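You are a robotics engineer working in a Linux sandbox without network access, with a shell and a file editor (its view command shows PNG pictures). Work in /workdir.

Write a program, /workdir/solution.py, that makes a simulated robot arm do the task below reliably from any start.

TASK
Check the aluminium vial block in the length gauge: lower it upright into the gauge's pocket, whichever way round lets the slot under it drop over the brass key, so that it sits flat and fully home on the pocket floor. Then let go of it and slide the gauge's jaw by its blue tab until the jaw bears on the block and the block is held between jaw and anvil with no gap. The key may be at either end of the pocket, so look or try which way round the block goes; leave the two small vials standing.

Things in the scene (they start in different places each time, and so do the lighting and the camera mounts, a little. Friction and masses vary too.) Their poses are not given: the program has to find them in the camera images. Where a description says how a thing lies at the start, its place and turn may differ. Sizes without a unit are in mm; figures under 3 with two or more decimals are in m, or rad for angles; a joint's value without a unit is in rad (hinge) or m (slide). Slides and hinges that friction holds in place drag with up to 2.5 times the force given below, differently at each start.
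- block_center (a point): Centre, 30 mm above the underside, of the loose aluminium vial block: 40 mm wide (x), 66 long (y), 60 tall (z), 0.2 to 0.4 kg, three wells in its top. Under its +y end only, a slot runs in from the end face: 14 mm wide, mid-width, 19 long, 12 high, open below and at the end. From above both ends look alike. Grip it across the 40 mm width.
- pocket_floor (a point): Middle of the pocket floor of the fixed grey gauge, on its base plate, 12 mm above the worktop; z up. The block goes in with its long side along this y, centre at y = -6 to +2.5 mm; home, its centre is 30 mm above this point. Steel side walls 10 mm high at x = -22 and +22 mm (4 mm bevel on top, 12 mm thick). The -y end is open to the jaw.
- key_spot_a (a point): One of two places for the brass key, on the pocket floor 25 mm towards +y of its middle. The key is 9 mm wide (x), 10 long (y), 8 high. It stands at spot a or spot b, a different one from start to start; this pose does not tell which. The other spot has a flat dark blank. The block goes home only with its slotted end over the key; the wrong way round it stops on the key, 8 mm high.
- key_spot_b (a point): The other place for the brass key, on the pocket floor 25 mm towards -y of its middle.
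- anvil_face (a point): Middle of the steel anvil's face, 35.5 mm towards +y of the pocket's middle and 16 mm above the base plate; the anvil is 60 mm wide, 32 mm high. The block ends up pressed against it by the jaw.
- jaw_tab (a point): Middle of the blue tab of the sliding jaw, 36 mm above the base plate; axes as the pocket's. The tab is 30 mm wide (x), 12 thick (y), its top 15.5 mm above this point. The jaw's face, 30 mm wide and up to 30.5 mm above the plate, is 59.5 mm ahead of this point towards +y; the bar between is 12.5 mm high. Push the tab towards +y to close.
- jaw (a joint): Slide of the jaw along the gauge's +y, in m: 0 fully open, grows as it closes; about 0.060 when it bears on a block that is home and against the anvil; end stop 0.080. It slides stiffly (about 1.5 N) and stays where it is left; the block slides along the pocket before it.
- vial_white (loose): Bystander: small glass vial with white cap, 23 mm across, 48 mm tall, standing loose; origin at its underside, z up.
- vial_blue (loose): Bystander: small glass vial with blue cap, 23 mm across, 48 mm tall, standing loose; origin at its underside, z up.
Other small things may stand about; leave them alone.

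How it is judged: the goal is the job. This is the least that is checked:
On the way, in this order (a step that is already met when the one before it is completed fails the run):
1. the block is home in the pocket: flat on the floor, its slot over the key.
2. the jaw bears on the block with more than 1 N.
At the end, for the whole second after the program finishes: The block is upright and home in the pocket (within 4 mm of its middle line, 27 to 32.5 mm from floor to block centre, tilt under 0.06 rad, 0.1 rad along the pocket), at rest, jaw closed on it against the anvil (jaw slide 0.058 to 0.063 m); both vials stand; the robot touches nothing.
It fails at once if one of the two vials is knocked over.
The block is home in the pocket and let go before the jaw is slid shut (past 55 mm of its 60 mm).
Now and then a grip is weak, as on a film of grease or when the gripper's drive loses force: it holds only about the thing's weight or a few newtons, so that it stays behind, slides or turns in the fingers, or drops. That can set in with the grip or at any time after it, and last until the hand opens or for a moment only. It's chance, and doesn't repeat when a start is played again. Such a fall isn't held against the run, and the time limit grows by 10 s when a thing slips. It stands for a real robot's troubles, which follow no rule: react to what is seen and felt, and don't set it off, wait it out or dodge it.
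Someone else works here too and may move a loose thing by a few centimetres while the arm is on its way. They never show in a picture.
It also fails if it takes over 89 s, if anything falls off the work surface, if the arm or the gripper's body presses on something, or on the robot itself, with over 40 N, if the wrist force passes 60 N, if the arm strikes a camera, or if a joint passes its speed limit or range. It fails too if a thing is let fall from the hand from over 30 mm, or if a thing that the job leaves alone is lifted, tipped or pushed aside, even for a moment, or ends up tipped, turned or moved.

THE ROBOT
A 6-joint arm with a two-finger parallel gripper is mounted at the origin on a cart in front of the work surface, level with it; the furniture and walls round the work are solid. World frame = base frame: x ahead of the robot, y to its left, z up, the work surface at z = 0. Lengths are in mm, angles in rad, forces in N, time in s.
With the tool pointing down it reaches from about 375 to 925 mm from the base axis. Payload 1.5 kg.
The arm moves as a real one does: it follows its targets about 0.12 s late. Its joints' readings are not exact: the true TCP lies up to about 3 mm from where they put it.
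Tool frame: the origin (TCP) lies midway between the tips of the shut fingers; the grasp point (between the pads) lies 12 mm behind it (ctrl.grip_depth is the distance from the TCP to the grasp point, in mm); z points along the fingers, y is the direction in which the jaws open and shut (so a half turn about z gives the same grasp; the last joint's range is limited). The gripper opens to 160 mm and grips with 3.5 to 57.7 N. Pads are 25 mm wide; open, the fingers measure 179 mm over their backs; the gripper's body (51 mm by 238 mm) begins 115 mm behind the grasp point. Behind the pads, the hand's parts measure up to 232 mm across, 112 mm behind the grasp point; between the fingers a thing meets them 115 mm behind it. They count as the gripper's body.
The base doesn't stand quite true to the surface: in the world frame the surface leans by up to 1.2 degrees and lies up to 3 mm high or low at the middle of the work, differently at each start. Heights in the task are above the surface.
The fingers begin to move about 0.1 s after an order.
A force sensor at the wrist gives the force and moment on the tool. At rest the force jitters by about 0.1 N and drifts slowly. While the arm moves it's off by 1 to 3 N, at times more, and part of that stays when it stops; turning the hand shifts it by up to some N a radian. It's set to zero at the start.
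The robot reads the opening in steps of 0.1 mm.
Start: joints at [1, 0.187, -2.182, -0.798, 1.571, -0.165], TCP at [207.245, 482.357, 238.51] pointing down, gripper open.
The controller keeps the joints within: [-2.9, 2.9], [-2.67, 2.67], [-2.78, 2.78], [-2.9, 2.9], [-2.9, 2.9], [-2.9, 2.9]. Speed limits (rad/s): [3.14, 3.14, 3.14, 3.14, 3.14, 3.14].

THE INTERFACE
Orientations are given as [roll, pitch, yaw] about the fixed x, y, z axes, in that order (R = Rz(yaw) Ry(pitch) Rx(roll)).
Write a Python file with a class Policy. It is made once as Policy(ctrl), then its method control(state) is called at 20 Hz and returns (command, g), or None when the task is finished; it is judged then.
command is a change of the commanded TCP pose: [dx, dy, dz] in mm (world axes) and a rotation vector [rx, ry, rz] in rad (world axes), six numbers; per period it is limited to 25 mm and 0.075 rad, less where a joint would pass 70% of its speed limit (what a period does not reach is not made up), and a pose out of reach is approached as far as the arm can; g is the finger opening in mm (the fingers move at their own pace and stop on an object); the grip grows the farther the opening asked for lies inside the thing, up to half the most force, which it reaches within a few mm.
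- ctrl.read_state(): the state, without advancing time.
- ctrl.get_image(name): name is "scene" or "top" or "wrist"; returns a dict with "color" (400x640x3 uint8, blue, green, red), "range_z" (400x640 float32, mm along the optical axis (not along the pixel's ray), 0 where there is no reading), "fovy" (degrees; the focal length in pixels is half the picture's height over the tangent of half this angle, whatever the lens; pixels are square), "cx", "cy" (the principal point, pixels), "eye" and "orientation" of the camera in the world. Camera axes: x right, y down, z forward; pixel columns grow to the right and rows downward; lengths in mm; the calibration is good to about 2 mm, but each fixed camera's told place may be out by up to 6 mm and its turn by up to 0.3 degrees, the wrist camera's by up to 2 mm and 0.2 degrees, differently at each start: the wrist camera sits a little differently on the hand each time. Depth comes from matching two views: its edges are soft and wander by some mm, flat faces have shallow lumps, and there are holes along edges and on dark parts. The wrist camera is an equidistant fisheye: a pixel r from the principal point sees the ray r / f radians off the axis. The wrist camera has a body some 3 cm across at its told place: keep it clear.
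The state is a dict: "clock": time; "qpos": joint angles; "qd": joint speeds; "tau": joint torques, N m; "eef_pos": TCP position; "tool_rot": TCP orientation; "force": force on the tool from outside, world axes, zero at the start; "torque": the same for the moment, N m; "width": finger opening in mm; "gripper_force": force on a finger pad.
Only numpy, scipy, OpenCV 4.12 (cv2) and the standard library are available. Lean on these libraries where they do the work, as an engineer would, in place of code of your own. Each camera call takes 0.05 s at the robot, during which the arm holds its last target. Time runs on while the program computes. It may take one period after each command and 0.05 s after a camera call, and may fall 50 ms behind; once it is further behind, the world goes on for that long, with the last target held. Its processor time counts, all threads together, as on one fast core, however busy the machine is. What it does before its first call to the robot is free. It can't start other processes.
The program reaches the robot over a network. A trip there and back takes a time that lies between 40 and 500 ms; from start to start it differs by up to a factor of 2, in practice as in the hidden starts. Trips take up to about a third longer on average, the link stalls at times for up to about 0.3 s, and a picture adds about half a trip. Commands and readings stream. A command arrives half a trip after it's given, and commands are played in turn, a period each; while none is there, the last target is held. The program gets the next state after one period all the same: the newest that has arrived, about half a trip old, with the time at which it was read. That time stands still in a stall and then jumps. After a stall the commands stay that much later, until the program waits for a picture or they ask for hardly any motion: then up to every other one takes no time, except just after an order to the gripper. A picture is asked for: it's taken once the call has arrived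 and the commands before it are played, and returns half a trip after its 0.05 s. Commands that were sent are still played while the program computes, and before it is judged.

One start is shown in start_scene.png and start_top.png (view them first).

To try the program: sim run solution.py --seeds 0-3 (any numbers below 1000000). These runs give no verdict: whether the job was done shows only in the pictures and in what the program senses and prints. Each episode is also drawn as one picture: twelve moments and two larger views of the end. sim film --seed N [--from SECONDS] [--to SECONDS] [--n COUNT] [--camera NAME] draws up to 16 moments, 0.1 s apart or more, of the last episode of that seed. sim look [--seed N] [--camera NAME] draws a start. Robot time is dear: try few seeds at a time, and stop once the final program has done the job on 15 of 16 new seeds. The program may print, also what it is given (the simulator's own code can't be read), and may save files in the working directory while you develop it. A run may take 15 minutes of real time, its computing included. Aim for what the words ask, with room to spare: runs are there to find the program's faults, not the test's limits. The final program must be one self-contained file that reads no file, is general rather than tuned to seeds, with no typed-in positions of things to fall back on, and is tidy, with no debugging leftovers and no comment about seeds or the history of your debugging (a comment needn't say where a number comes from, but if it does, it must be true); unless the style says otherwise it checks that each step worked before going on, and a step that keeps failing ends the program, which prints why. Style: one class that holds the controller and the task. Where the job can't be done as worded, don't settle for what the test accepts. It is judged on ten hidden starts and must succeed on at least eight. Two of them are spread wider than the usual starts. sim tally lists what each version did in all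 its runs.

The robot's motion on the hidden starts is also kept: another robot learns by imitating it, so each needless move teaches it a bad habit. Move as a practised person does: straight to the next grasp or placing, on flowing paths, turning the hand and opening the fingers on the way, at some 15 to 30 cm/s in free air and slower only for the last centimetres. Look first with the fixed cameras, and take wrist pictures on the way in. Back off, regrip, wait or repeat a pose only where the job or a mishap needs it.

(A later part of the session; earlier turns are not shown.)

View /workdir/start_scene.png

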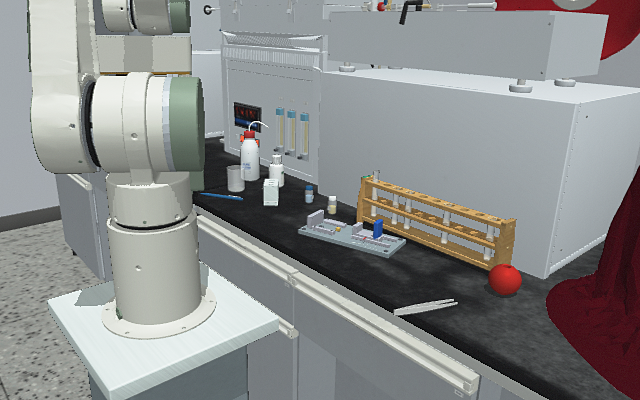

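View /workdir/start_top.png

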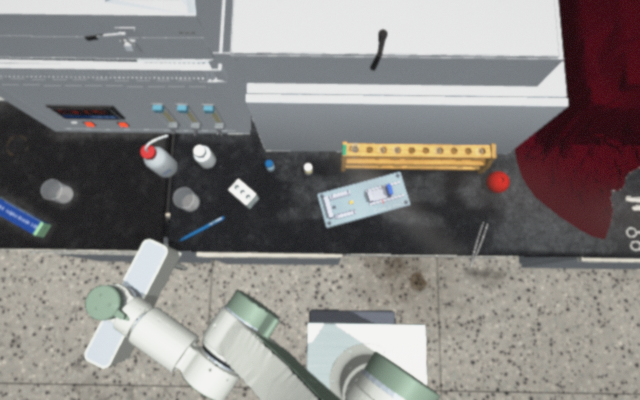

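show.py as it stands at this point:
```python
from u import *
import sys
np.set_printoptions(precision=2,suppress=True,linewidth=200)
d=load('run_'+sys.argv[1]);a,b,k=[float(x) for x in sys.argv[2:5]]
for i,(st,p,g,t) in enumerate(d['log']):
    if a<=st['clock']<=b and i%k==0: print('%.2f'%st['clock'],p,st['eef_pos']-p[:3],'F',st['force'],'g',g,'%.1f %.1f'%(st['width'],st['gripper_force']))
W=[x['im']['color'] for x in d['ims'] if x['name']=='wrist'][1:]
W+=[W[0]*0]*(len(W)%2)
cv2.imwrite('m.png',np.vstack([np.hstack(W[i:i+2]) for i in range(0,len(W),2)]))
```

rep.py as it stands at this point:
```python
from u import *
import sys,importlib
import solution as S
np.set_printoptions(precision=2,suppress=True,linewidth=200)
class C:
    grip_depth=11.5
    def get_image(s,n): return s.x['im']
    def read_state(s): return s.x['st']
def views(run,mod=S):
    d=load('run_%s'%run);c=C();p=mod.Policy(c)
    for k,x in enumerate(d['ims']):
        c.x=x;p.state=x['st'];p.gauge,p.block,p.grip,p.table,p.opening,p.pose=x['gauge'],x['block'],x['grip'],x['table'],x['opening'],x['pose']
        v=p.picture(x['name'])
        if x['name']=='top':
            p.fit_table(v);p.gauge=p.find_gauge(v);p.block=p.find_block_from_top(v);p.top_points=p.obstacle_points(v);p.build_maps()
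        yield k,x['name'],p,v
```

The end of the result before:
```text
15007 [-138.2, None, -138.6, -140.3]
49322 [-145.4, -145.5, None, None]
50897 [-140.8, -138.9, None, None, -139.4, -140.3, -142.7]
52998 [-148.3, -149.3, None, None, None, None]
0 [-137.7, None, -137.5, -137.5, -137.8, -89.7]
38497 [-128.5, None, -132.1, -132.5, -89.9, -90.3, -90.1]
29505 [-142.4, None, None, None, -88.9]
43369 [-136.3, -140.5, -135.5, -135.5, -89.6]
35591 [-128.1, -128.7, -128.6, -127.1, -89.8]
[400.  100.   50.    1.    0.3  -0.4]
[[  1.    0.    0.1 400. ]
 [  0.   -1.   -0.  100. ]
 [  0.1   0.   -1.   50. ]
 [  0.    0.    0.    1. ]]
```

```bash
cd /workdir; cat > drop.txt <<'E'
Dev=Policy
class Policy(Dev):
    n=0
    def control(s,st):
        r=Dev.control(s,st)
        if r is not None and s.grip is not None and s.n<7:
            d=np.linalg.norm((s.pose[:3]-s.gauge[:3,3])[:2])
            if s.n or d<DIST: s.n+=1; return r[0],42.
        return r
E
cat > wrong.txt <<'E'
Dev=Policy
class Policy(Dev):
    def judge_slot(s,v,b): return -Dev.judge_slot(s,v,b)*.1
E
cat dev.py wrong.txt > devw.py; sim run devw.py --seeds 13-13
for p in "14 95" "15 65" "16 35"; do set -- $p; (cat dev.py drop.txt; echo DIST=$2) > devd.py; sim run devd.py --seeds $1-$1; done
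```

```text
seed 13: ran (19.17 s, 0.43 s of it while the program computed)
  peaks (forces smoothed over 0.04 s; joint_speed as a share of its limit): {'wrist_N': 23.11, 'joint_speed': 0.46}; upsets: ['vial_block was moved 32 mm at 1.9 s']
  printed:
    0.2 tab -127.75365171115334
       slot 0.0   slot 8.00.8 grasp [513.21 322.48  32.1    2.16   0.     0.01] 40.0 76.0 33.0 False room 12.0
       found [0. 0.]    slot 8.02.9 look True dB [-21.76 -27.1   -4.54] dG [ 0.    0.   -6.12] in gauge [  0.24 386.44  18.  ] yaw -0.746 tilt 0.000
    2.9 grasp [491.32 295.48  19.55   2.17   0.01   0.02] 40.0 76.0 41.0 False room 18.0
    6.7 tab None
       found [ 94. 164.] 6.7 inhand True dgrip [0.06 0.69 0.02] rot 0.000 dG [-2.62  0.43  2.23] ev -1.6
    7.7 lowered 7.8 dF [1.65 2.46 8.11]
    The block stopped 7.8 mm above the pocket floor.
    10.9 tab -126.94450533382638
       found [ 94. 334.] 10.9 inhand True dgrip [ 0.27  0.08 -0.03] rot 0.000 dG [-1.67 -0.33 -0.08] ev 3.0
    12.9 lowered 0.2 dF [1.11 2.22 4.71]
    13.5 tab -127.43927698597776
       found [ 15. 272.] 13.5 look True dB [ 0.71 -0.27 -0.08] dG [ 0.2  -0.03  0.25] in gauge [ 1.27 -2.21 29.85] yaw 0.003 tilt 0.002
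    17.8 tab -89.94300712119131
       found [ 95. 339.] 17.8 tab -89.94300712119131
    Done: the block is home and the jaw bears on it.
    run 3725 compute [0.31, 0.08, 0.05, 0.07, 0.11, 0.07, 0.29, 0.04]
seed 13 drawn, picture: /workdir/pics/film_36_13.png
1 run
seed 14: ran (10.63 s, 0.42 s of it while the program computed)
  peaks (forces smoothed over 0.04 s; joint_speed as a share of its limit): {'wrist_N': 9.8, 'joint_speed': 0.64}
  printed:
    0.2 tab -147.6834375348731
       slot -0.0   slot -8.00.8 grasp [439.18 326.6   33.18  -0.55  -0.     0.01] 40.0 76.0 24.0 False room 18.0
    2.8 tab None
       found [ 81. 290.]    slot -8.02.8 look True dB [-0.68 -5.56 -1.59] dG [ 1.23 -4.78 -2.98] in gauge [ 84.26 354.89  18.  ] yaw -0.818 tilt 0.000
    2.8 grasp [438.66 320.95  14.6   -0.53   0.     0.01] 40.0 76.0 41.0 False room 18.0
    6.5 tab None
       found [ 46. 103.] 6.5 inhand True dgrip [71.6  21.97 42.45] rot 0.274 dG [-0.13  0.99  1.73] ev -16.0
    The block slipped out of the fingers.
    7.2 tab None
       found [ 72. 162.] 7.2 look False dB [0. 0. 0.] dG [ 0.22 -1.9  -0.16] in gauge [30.31 99.82 35.56] yaw -0.251 tilt 0.500
    8.3 tab None
       found [ 88. 259.] 8.3 look False dB [0. 0. 0.] dG [ 0.05 -0.07 -0.57] in gauge [30.2  99.91 36.14] yaw -0.251 tilt 0.500
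    9.2 tab None
       found [ 84. 347.] 9.2 look False dB [0. 0. 0.] dG [-0.07  0.18 -0.55] in gauge [30.35 99.69 36.68] yaw -0.252 tilt 0.500
    Giving up: the block is not to be seen standing anywhere near where it was last
    run 51531 compute [0.38, 0.11, 0.12, 0.1, 0.06, 0.06, 0.05]
seed 14 drawn, picture: /workdir/pics/film_37_14.png
1 run
seed 15: ran (8.56 s, 0.7 s of it while the program computed)
  peaks (forces smoothed over 0.04 s; joint_speed as a share of its limit): {'wrist_N': 1.94, 'joint_speed': 0.44}
  printed:
    0.2 tab -131.783860632351
       slot -0.0   slot 0.00.7 grasp [433.85 181.35  18.    -0.42   0.02  -0.01] 40.0 76.0 41.0 False room 18.0
    2.9 tab -131.5717298480297
       found [125. 358.]    slot -8.02.9 look True dB [ 0.44 -0.22 -0.13] dG [ 1.69  2.09 -0.59] in gauge [-79.4  196.92  18.  ] yaw -1.466 tilt 0.000
    2.9 grasp [434.31 180.79  35.87  -1.95  -0.01  -0.02] 66.0 102.0 23.0 True room 6.0
    4.8 tab None
       found [ 93. 103.]    slot 0.04.8 look True dB [ 0.95 -3.3  -0.05] dG [ 0.53 -3.54  0.33] in gauge [-79.65 196.98  18.  ] yaw -1.463 tilt 0.000
    4.8 grasp [435.33 177.85  17.82  -0.38   0.02  -0.  ] 40.0 76.0 41.0 False room 18.0
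    7.1 tab -131.75075462160646
       found [137. 400.]    slot -8.07.1 look True dB [-1.31  3.81  0.1 ] dG [-0.27  3.08 -0.29] in gauge [-79.97 197.8   18.  ] yaw -1.469 tilt 0.000
    Giving up: the hand has no room to grip the block and seat it
    run 5090 compute [0.37, 0.23, 0.33, 0.23]
seed 15 drawn, picture: /workdir/pics/film_38_15.png
1 run
seed 16: ran (21.76 s, 1.37 s of it while the program computed)
  peaks (forces smoothed over 0.04 s; joint_speed as a share of its limit): {'wrist_N': 56.19, 'joint_speed': 0.44}; upsets: ['vial_block was moved 20 mm at 1.8 s']
  printed:
    0.2 tab -141.56602004364166
       slot -0.0   slot 0.00.8 grasp [514.31 392.8   28.66  -0.06  -0.01   0.  ] 40.0 76.0 33.0 False room 18.0
    2.8 tab None
       found [ 66. 204.]    slot -3.42.8 look True dB [19.68  2.89 -0.86] dG [ 3.9   9.48 -3.06] in gauge [ 10.98 421.02  18.  ] yaw -1.501 tilt 0.000
    2.8 grasp [533.91 395.65  19.8   -0.02  -0.01  -0.01] 40.0 76.0 41.0 False room 18.0
    6.7 tab -140.72520473103592
       found [ 93. 257.] 6.7 inhand True dgrip [12.39 -0.29 36.24] rot 0.112 dG [ 0.54 -1.07  0.9 ] ev -3.4
    The block has shifted too far in the fingers.
    7.9 tab -140.8867521654109
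       found [ 98. 252.] 7.9 look True dB [ 5.67  6.79 -0.74] dG [ 0.09 -0.3   0.03] in gauge [ 5.2  -5.01 41.41] yaw -0.043 tilt 0.180
    The block is not home yet; taking it again.
    7.9 grasp [495.97 -28.63  65.11  -0.03  -0.15   0.14] 66.0 102.0 23.0 False room 18.0
    10.5 tab -139.66800726583818
       found [ 71. 301.] 10.5 look True dB [-6.91  8.54 -1.69] dG [-2.06 -0.66 -0.04] in gauge [-0.45  3.69 39.8 ] yaw -0.037 tilt 0.177
    10.5 grasp [485.22 -22.97  45.7    1.52   0.    -0.18] 40.0 76.0 41.0 False room 18.0
    12.5 tab -140.49343466376988
       found [116. 316.] 12.5 look True dB [-0.46 -7.64  1.37] dG [ 0.3  -1.07  0.28] in gauge [-0.61 -2.94 40.84] yaw -0.042 tilt 0.178
    12.5 grasp [484.76 -30.61  47.06   1.53   0.    -0.18] 40.0 76.0 41.0 False room 18.0
    14.9 tab None
       found [ 95. 153.] 14.9 inhand True dgrip [-0.12 -0.66  0.52] rot 0.000 dG [-0.1  -1.2  -0.04] ev -3.4
    15.7 lowered 13.1 dF [ 3.57  1.5  18.86]
    The block stopped 13.1 mm above the pocket floor.
    16.1 tab None
       found [ 95. 108.] 16.1 inhand True dgrip [ 0.84 -0.63 -0.9 ] rot 0.000 dG [ 0.14 -0.04 -0.06] ev -3.4
    17.0 tab None
       found [ 94. 149.] 17.0 inhand True dgrip [-0.13  0.5  -0.03] rot 0.000 dG [ 0.03 -0.26  0.02] ev -3.4
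    17.8 lowered 12.8 dF [ 3.14  2.17 15.33]
    The block stopped 12.8 mm above the pocket floor.
    18.2 tab None
       found [ 95. 105.] 18.2 inhand True dgrip [ 0.3   0.01 -0.78] rot 0.000 dG [-0.02  0.39 -0.02] ev -3.4
    19.2 tab None
       found [ 93. 137.] 19.2 inhand True dgrip [-0.94  0.07 -0.02] rot 0.031 dG [-0.03 -0.09  0.05] ev -3.4
    20.0 lowered 13.0 dF [ 6.02  1.67 10.62]
    The block stopped 13.0 mm above the pocket floor.
    20.3 tab None
       found [ 95. 111.] 20.3 inhand True dgrip [ 0.72  0.08 -0.12] rot 0.000 dG [ 0.09 -0.17 -0.07] ev -3.4
    Giving up: the block keeps stopping above the pocket floor
    run 61274 compute [0.45, 0.15, 0.09, 0.15, 0.45, 0.15, 0.1, 0.08, 0.11, 0.13, 0.09, 0.15, 0.09, 0.07, 0.11, 0.1]
seed 16 drawn, picture: /workdir/pics/film_39_16.png
1 run
```

```bash
cd /workdir; python3 show.py 51531 0 0 1 >/dev/null; cp m.png m1.png;python3 show.py 5090 0 0 1>/dev/null; cp m.png m2.png; python3 show.py 61274 6.5 16.6 2
```

View /workdir/m1.png

View /workdir/m2.png

View /workdir/m.png

```text
6.87 [486.69 -24.48  83.08  -1.66  -0.01   0.09] [ 2.2   3.15 -0.51] F [-6.89  7.68 15.42] g 30.0 42.0 8.0
6.97 [486.69 -23.82  93.73  -1.66  -0.01   0.09] [  2.19   2.51 -11.17] F [-6.89  7.73 15.66] g 30.0 42.0 7.9
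7.07 [486.68 -19.93 111.02  -1.66  -0.01   0.08] [  1.6   -1.1  -28.61] F [-5.7   8.25 13.16] g 30.0 40.1 28.7
7.16 [486.7  -19.27 101.99  -1.66  -0.01   0.07] [  0.04  -3.79 -17.23] F [ 0.61  1.49 -1.1 ] g 30.0 35.1 0.4
7.27 [486.74 -23.06  84.76  -1.66  -0.01   0.07] [-1.28  0.42 10.72] F [-1.09  0.74 -1.03] g 60.0 30.5 0.0
7.35 [486.74 -23.06  84.76  -1.66  -0.01   0.07] [-0.7   2.95 24.08] F [-1.34  0.35 -1.48] g 60.0 30.1 0.0
7.47 [486.74 -23.06  84.76  -1.66  -0.01   0.07] [11.03  2.11 25.54] F [3.68 0.49 7.34] g 60.0 30.1 0.0
7.56 [486.74 -23.06  84.76  -1.66  -0.01   0.07] [-1.23  0.28  1.17] F [-3.14 -0.28  7.13] g 60.0 35.6 4.6
8.31 [486.74 -23.06  87.79  -1.66  -0.01   0.07] [ 0.18  0.01 -2.74] F [-0.34  1.33 -0.1 ] g 60.0 60.0 0.0
8.41 [486.74 -23.06  95.38  -1.66  -0.01   0.07] [  0.12  -0.   -10.45] F [-0.17  1.09  0.12] g 60.0 60.0 0.0
8.51 [486.74 -23.06  98.41  -1.66  -0.01   0.07] [ -0.01   0.   -13.47] F [-0.11  1.24 -0.18] g 60.0 60.0 0.0
8.62 [487.51 -23.53 100.9   -1.64  -0.01   0.07] [ -2.66   0.74 -12.88] F [-0.76  1.37 -0.71] g 102.0 60.0 0.0
8.71 [488.47 -24.1  103.97  -1.58  -0.01   0.08] [-2.19  1.15 -8.33] F [-0.38  1.12  0.19] g 102.0 60.0 0.0
8.81 [489.49 -24.72 107.26  -1.49  -0.02   0.08] [-1.84  1.4  -7.35] F [-0.11  1.09  0.36] g 102.0 60.8 0.0
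8.82 [490.58 -25.38 110.75  -1.36  -0.03   0.08] [ -3.13   2.06 -10.75] F [-0.06  0.86  0.1 ] g 102.0 62.3 0.0
9.01 [491.55 -25.96 113.9   -1.22  -0.04   0.09] [ -3.53   1.46 -10.  ] F [-0.24  1.29 -0.14] g 102.0 94.9 0.0
9.11 [492.41 -26.48 117.19  -1.08  -0.06   0.09] [ -3.16   1.37 -11.2 ] F [-0.09  1.21  0.51] g 102.0 101.1 0.0
9.20 [493.17 -26.94 120.85  -0.95  -0.07   0.1 ] [ -5.04   1.46 -14.82] F [-1.05  0.85 -1.13] g 102.0 101.9 0.0
9.31 [493.82 -27.33 124.89  -0.81  -0.08   0.11] [ -4.13   1.15 -15.08] F [-0.49  0.37 -0.  ] g 102.0 102.0 0.0
9.42 [494.37 -27.66 129.3   -0.67  -0.09   0.11] [ -3.24   0.89 -15.64] F [-0.31  1.59 -0.34] g 102.0 102.0 0.0
9.51 [494.81 -27.92 134.09  -0.53  -0.1    0.12] [ -2.9    0.76 -17.54] F [-0.44  0.8  -0.35] g 102.0 102.0 0.0
9.60 [495.15 -28.13 139.17  -0.4   -0.12   0.12] [ -2.14   0.49 -19.2 ] F [-0.51  0.85  0.14] g 102.0 102.0 0.0
9.70 [495.46 -28.32 142.87  -0.26  -0.13   0.13] [ -1.79   0.35 -18.95] F [-1.47  0.87 -0.29] g 102.0 102.0 0.0
9.81 [495.71 -28.47 143.24  -0.15  -0.14   0.13] [ -1.45   0.2  -14.6 ] F [-0.56 -0.15 -0.07] g 102.0 102.0 0.0
9.91 [495.88 -28.57 139.73  -0.07  -0.14   0.13] [-1.13  0.08 -6.33] F [0.16 0.76 0.08] g 102.0 102.0 0.0
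10.01 [495.97 -28.62 131.85  -0.03  -0.15   0.13] [-0.7  -0.05  6.66] F [-0.71  0.69  0.35] g 102.0 102.0 0.0
10.11 [495.97 -28.63 128.11  -0.03  -0.15   0.14] [ 0.  -0.2 14.8] F [-1.03 -0.01 -0.05] g 102.0 102.0 0.0
10.65 [495.01 -28.12 127.98  -0.01  -0.15   0.13] [ 1.73 -0.56  0.68] F [-0.2   0.07  0.65] g 76.0 102.0 0.0
10.78 [493.93 -27.55 127.84   0.04  -0.14   0.12] [ 2.46 -1.02  0.65] F [-0.46  0.09  0.23] g 76.0 102.0 0.0
10.87 [492.75 -26.93 127.68   0.13  -0.13   0.1 ] [ 3.27 -1.38  0.67] F [-0.89  0.41  0.4 ] g 76.0 99.7 0.0
10.97 [491.49 -26.27 127.52   0.25  -0.12   0.08] [ 3.69 -1.45  0.8 ] F [-1.01  0.28  0.67] g 76.0 83.4 0.0
11.07 [490.35 -25.67 127.39   0.39  -0.11   0.05] [ 3.43 -1.56  0.57] F [-0.41 -0.67 -0.43] g 76.0 77.0 0.0
11.17 [489.34 -25.13 127.79   0.52  -0.09   0.02] [ 2.07 -1.31 -0.73] F [-1.38  0.7  -0.32] g 76.0 76.2 0.0
11.26 [488.46 -24.67 128.93   0.65  -0.08  -0.01] [ 1.99 -1.57 -1.78] F [-0.93  0.57  0.37] g 76.0 76.0 0.0
11.37 [487.7  -24.27 130.82   0.78  -0.07  -0.03] [ 1.52 -1.58 -3.67] F [-0.88  0.39 -0.99] g 76.0 76.0 0.0
11.47 [487.06 -23.94 133.45   0.92  -0.06  -0.06] [ 1.16 -1.49 -5.75] F [-0.3   0.13 -0.9 ] g 76.0 76.0 0.0
11.57 [486.56 -23.67 136.82   1.05  -0.04  -0.09] [ 0.8  -1.54 -7.89] F [ 0.27 -0.38 -0.29] g 76.0 76.0 0.0
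11.67 [486.16 -23.46 140.78   1.18  -0.03  -0.11] [ 0.42 -1.76 -9.88] F [-0.51 -0.47 -0.72] g 76.0 76.0 0.0
11.78 [485.8  -23.27 143.27   1.31  -0.02  -0.14] [ 0.26 -1.68 -9.47] F [ 0.65 -0.49 -0.2 ] g 76.0 76.0 0.0
11.87 [485.51 -23.12 142.55   1.42  -0.01  -0.16] [-0.21 -1.53 -5.96] F [ 0.32 -0.39 -0.02] g 76.0 76.0 0.0
11.97 [485.32 -23.02 138.3    1.48  -0.    -0.18] [-0.07 -1.36  2.66] F [-0.12 -0.08 -0.16] g 76.0 76.0 0.0
12.07 [485.23 -22.97 130.3    1.52   0.    -0.18] [ 0.24 -1.07 13.31] F [0.05 0.77 0.81] g 76.0 76.0 0.0
12.16 [485.22 -22.97 126.7    1.52   0.    -0.18] [ 0.18 -0.64 16.85] F [-0.49  0.16  0.09] g 76.0 76.0 0.0
12.56 [485.12 -24.7  123.47   1.52   0.    -0.18] [-0.38  1.27  3.22] F [ 0.26 -0.12  0.41] g 76.0 76.0 0.0
12.59 [484.86 -28.9  113.33   1.53   0.    -0.18] [ 0.05  5.52 13.55] F [ 0.02 -0.19  0.41] g 76.0 76.0 0.0
12.78 [484.76 -30.61  97.19   1.53   0.    -0.18] [ 0.47  7.39 29.79] F [ 0.13 -0.6   0.13] g 76.0 76.0 0.0
12.85 [484.76 -30.61  84.9    1.53   0.    -0.18] [ 0.85  7.33 41.73] F [-0.34 -0.23 -0.01] g 76.0 76.0 0.0
12.97 [484.76 -30.61  73.04   1.53   0.    -0.18] [ 3.2   4.74 49.2 ] F [0.45 0.1  1.74] g 76.0 76.0 0.0
13.07 [484.76 -30.61  61.18   1.53   0.    -0.18] [ 2.66  1.14 47.71] F [-0.41 -0.5   1.03] g 76.0 76.0 0.0
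13.18 [484.76 -30.61  50.73   1.53   0.    -0.18] [ 0.54  0.39 40.42] F [-0.42 -0.4  -0.72] g 76.0 76.0 0.0
13.27 [484.76 -30.61  47.06   1.53   0.    -0.18] [ 0.89  0.33 32.85] F [ 0.03  0.03 -0.03] g 76.0 76.0 0.0
13.37 [484.76 -30.61  47.06   1.53   0.    -0.18] [ 1.35  0.25 21.23] F [-0.56  0.14  0.19] g 30.0 76.0 0.0
13.47 [484.76 -30.61  47.06   1.53   0.    -0.18] [0.57 0.35 9.19] F [ 0.59 -0.07  0.05] g 30.0 76.0 0.0
13.57 [484.76 -30.61  47.06   1.53   0.    -0.18] [-1.09  0.56 -0.27] F [ 0.2  -0.49 -0.88] g 30.0 76.0 0.0
13.66 [484.76 -30.61  47.06   1.53   0.    -0.18] [-0.57  0.44 -1.09] F [ 0.04  0.08 -0.27] g 30.0 72.7 0.0
13.76 [484.76 -30.61  47.06   1.53   0.    -0.18] [0.54 0.2  0.07] F [ 0.16 -0.26  0.11] g 30.0 55.6 0.0
13.87 [484.76 -30.61  47.95   1.53   0.    -0.18] [ 0.8   0.11 -0.39] F [ 0.46 -0.28 -1.21] g 30.0 39.9 28.8
13.97 [484.76 -30.61  54.48   1.53   0.    -0.18] [ 0.75  0.1  -6.94] F [ 0.13  0.15 -0.68] g 30.0 39.9 28.8
14.04 [484.77 -30.57  67.16   1.53   0.    -0.18] [  0.75   0.05 -19.61] F [ 0.23  0.29 -0.88] g 30.0 39.9 28.8
14.16 [484.8  -30.45  76.71   1.52   0.    -0.16] [  0.7   -0.06 -29.14] F [ 0.54  0.1  -1.59] g 30.0 39.9 28.8
14.27 [484.86 -30.23  79.06   1.51   0.    -0.13] [  0.27  -0.39 -29.13] F [ 4.24 -0.52 -5.27] g 30.0 39.9 28.8
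14.37 [485.05 -29.46  79.06   1.5    0.    -0.07] [ -1.89  -0.92 -21.06] F [-0.62  0.44 -4.48] g 30.0 39.9 28.8
14.44 [485.32 -28.4   78.88   1.49   0.    -0.02] [ -2.16  -1.43 -11.42] F [-0.51  0.34 -3.39] g 30.0 39.9 28.8
14.56 [485.53 -27.61  78.02   1.49   0.    -0.01] [-0.01 -2.1   1.08] F [ 0.46  0.08 -1.88] g 30.0 39.9 28.8
15.00 [485.91 -28.42  74.43   1.48   0.    -0.01] [-1.01  0.26  4.01] F [ 0.44  0.41 -3.65] g 30.0 39.9 28.8
15.10 [486.07 -28.74  65.73   1.48   0.    -0.01] [-1.4   0.76 12.31] F [-0.13 -0.36 -3.62] g 30.0 39.9 28.8
15.20 [486.07 -28.74  58.76   1.48   0.    -0.01] [-1.33  1.05 18.79] F [-0.46  0.09 -2.88] g 30.0 39.9 28.8
15.29 [486.07 -28.74  51.8    1.48   0.    -0.01] [ 0.41  0.76 23.02] F [ 0.66  0.22 -2.09] g 30.0 39.9 28.8
15.40 [486.07 -28.74  46.5    1.48   0.    -0.01] [-0.55  0.52 18.65] F [-1.14 -0.64 -3.93] g 30.0 39.9 28.8
15.49 [486.07 -28.74  44.5    1.48   0.    -0.01] [-0.55  0.51 13.81] F [ 0.55 -0.62 -2.86] g 30.0 39.9 28.8
15.60 [486.07 -28.74  42.5    1.48   0.    -0.01] [-0.51  0.35  8.52] F [ 0.07  0.22 -3.44] g 30.0 39.9 28.8
15.69 [487.16 -28.87  50.56   1.48   0.    -0.01] [ 2.28 -0.63 -0.99] F [-5.43  2.54 25.08] g 30.0 39.9 28.9
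15.79 [490.14 -29.72  49.38   1.48   0.    -0.01] [0. 0. 0.] F [-23.74   6.02  52.35] g 30.0 39.9 28.9
16.23 [490.13 -29.72  53.09   1.48   0.    -0.01] [-0.08  0.08 -4.1 ] F [-1.67  0.25 -1.76] g 30.0 39.9 28.8
16.33 [490.11 -29.72  64.22   1.48   0.    -0.01] [ -0.11   0.08 -15.27] F [-1.59  0.13 -1.79] g 30.0 39.9 28.8
16.43 [490.01 -29.72  76.45   1.48   0.    -0.01] [ -0.23   0.06 -27.43] F [ 0.62 -0.11 -3.99] g 30.0 39.9 28.8
16.52 [489.83 -29.72  81.31   1.48   0.    -0.01] [ -1.02   0.19 -28.94] F [ 0.05 -0.53 -4.86] g 30.0 39.9 28.8
Traceback (most recent call last):
  File "/workdir/show.py", line 4, in <module>
    d=load('run_'+sys.argv[1]);a,b,k=[float(x) for x in sys.argv[2:5]]
                               ^^^^^
ValueError: not enough values to unpack (expected 3, got 2)
```

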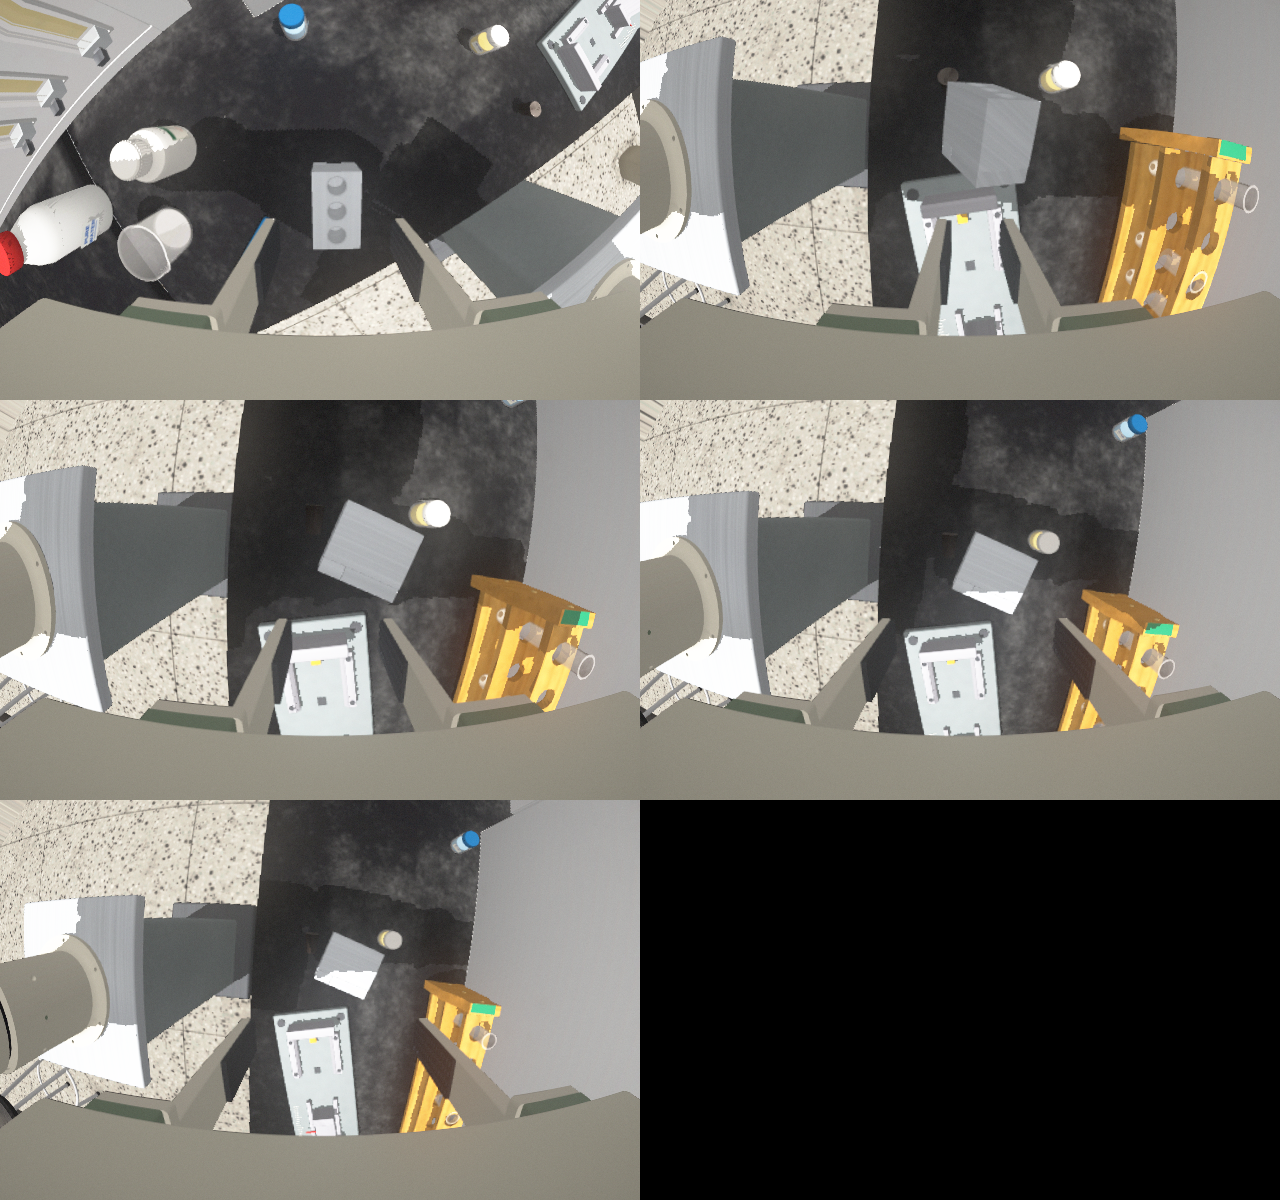

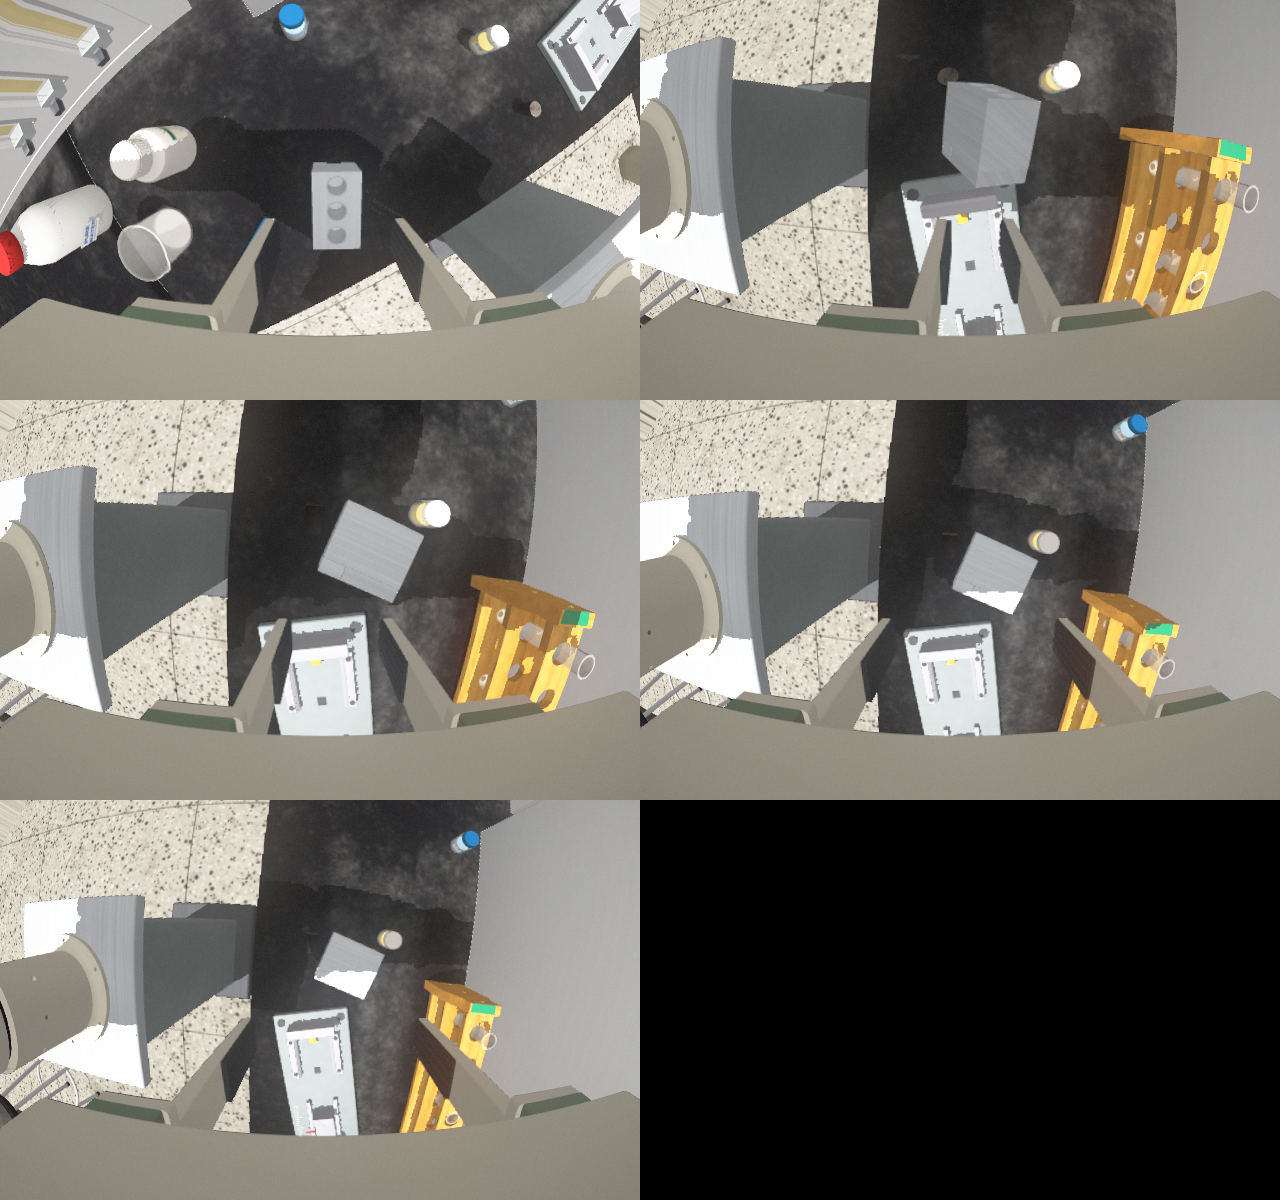

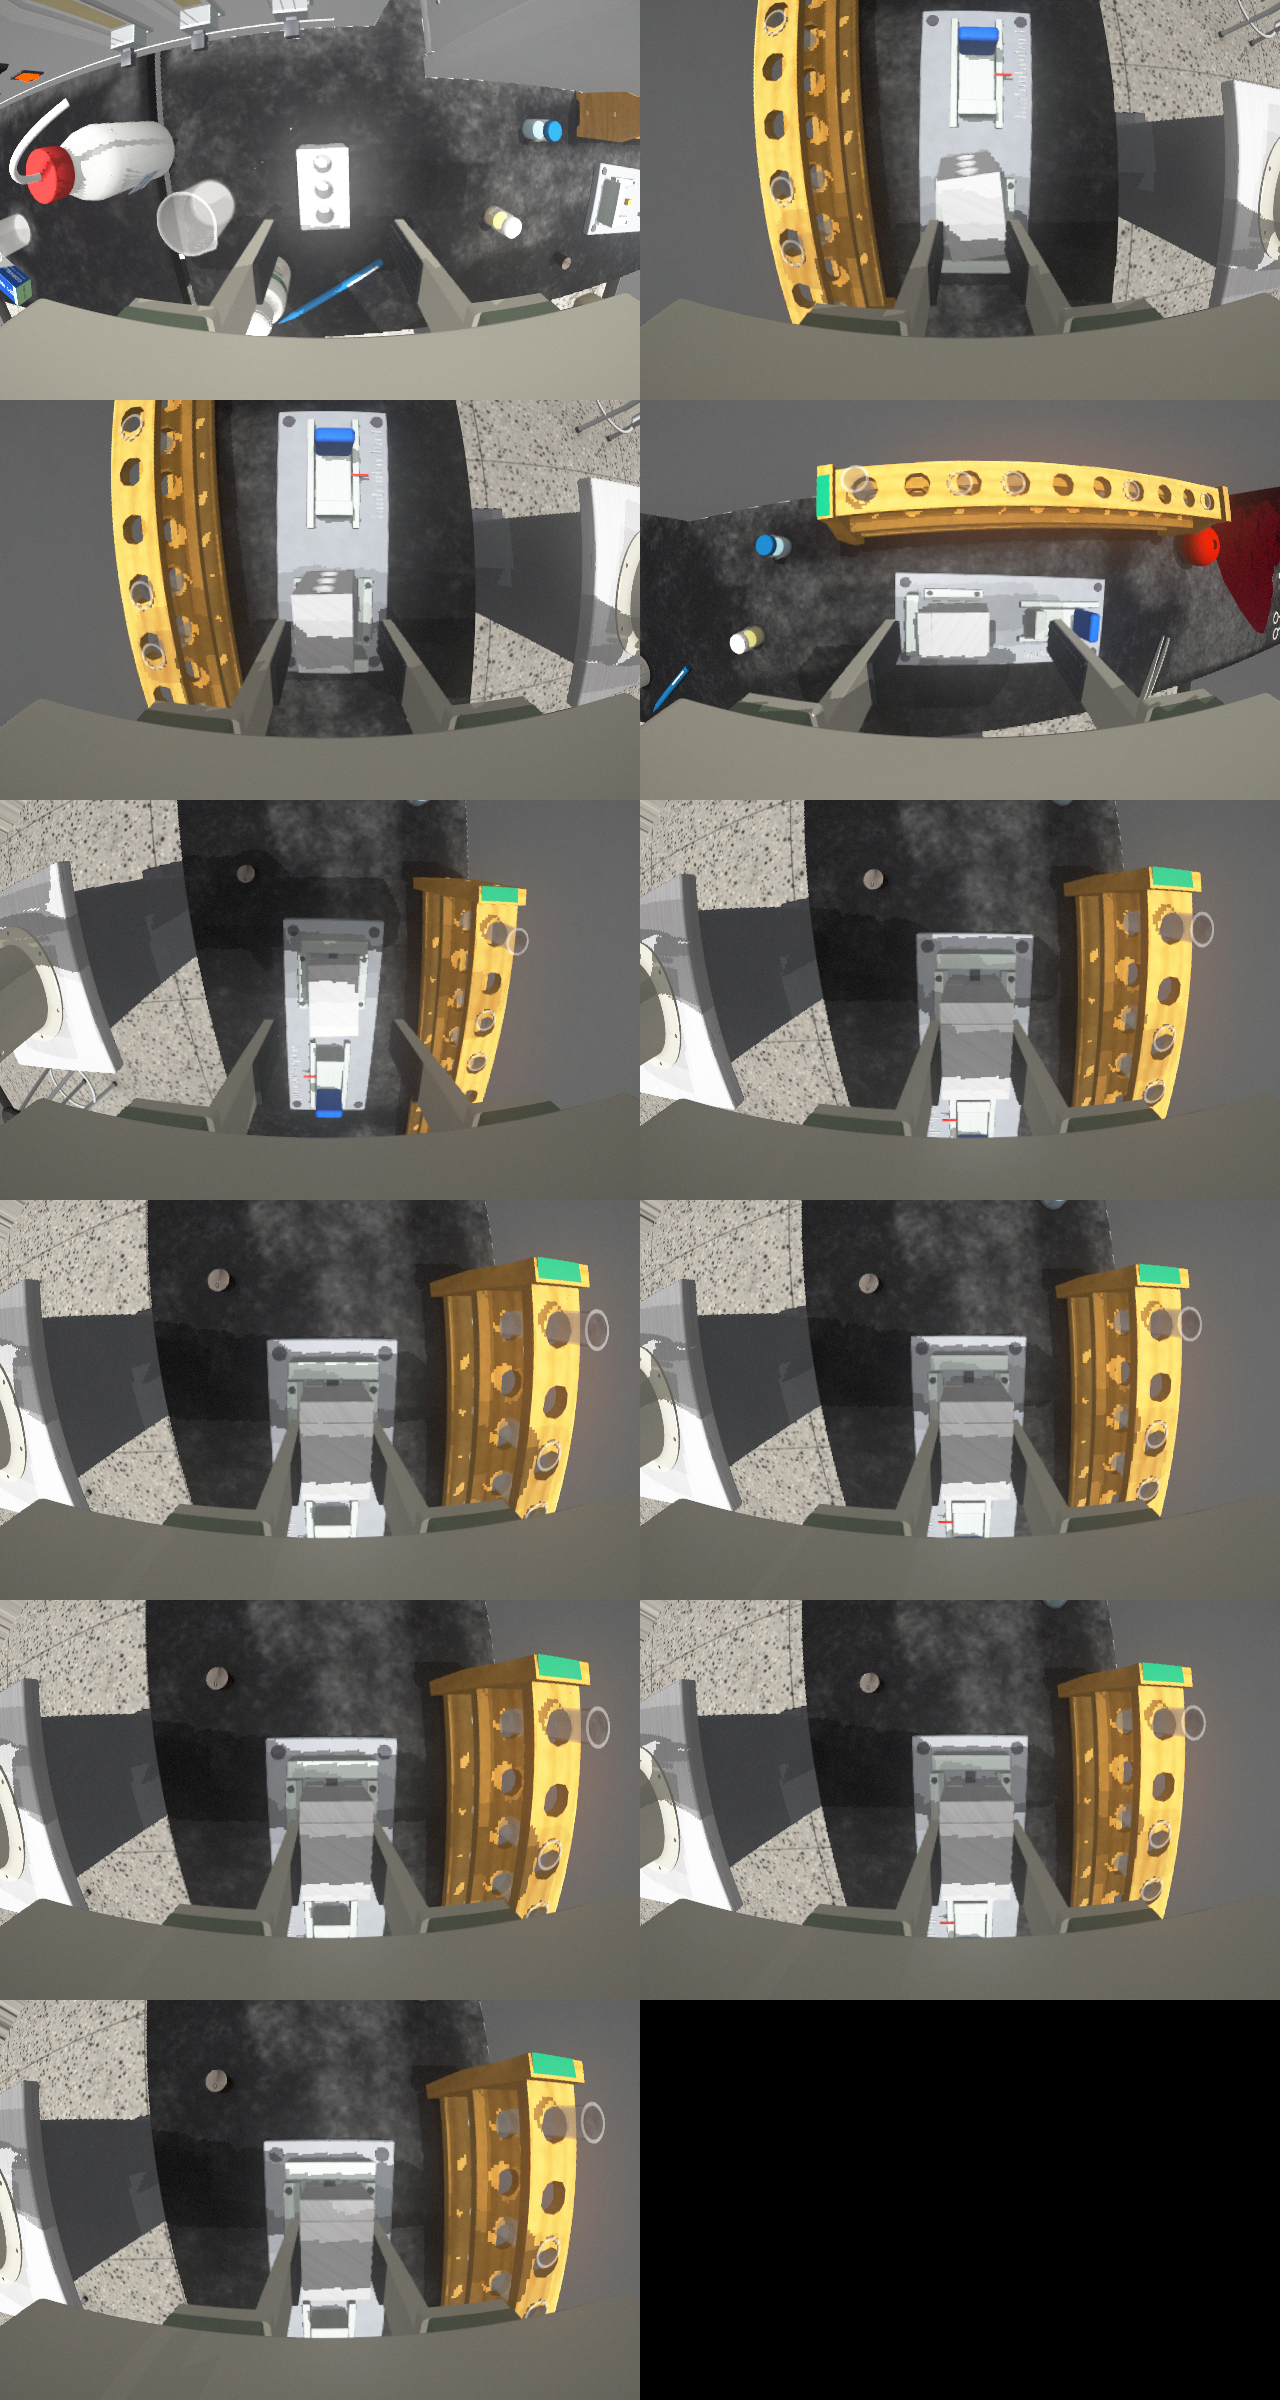

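```bash
cd /workdir; cat > t7.py <<'E'
from rep import *
T=[]
for r,kk in ((5090,3),(50897,6)):
  for k,n,p,v in views(r):
    if n=='wrist' and k>2 and k<=kk:
        p.tab_y=-140;p.picture=lambda n,v=v:v;ok=p.look_at_block();del p.picture
        if k<kk: continue
        I=v.color.copy()
        for pts,c in ((p.wrist_points,(0,0,255)),(p.top_points,(0,255,0))):
            w=pts+np.outer(p.table_z(pts),[0,0,1]);L=p.to_local(p.block,w);m=np.hypot(L[:,0],L[:,1])<75;print(r,c,m.sum(),L[m][:20]+[0,0,30])
            for q in p.project(v,w[m]): cv2.circle(I,tuple(q.astype(int)),1,c,-1)
        T.append(np.hstack([I,hm(v.height,-10,120)]))
cv2.imwrite('m.png',np.vstack(T))
E
python3 t7.py
```

View /workdir/m.png

```text
5090 (0, 0, 255) 30 [[-34.01  -2.57 117.85]
 [-34.16  -4.14 129.06]
 [-34.15  -2.89 129.27]
 [-34.12  -1.68 129.57]
 [-34.28  -3.55 134.2 ]
 [-34.21  -0.24 129.35]
 [-34.16  -2.53 134.87]
 [-34.15   0.93 129.77]
 [-33.98  -1.62 135.78]
 [-34.12   2.15 130.07]
 [-34.31   0.22 134.62]
 [-34.28   1.42 134.91]
 [-34.29   2.68 135.07]
 [-34.1   -4.47 159.  ]
 [-33.96  -3.64 159.72]
 [-33.64  -6.01 164.65]
 [-33.93  -2.62 160.03]
 [-33.97  -4.4  163.74]
 [-33.9   -6.27 167.61]
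 [-33.68   2.   152.97]]
5090 (0, 255, 0) 0 []
50897 (0, 0, 255) 0 []
50897 (0, 255, 0) 0 []
```

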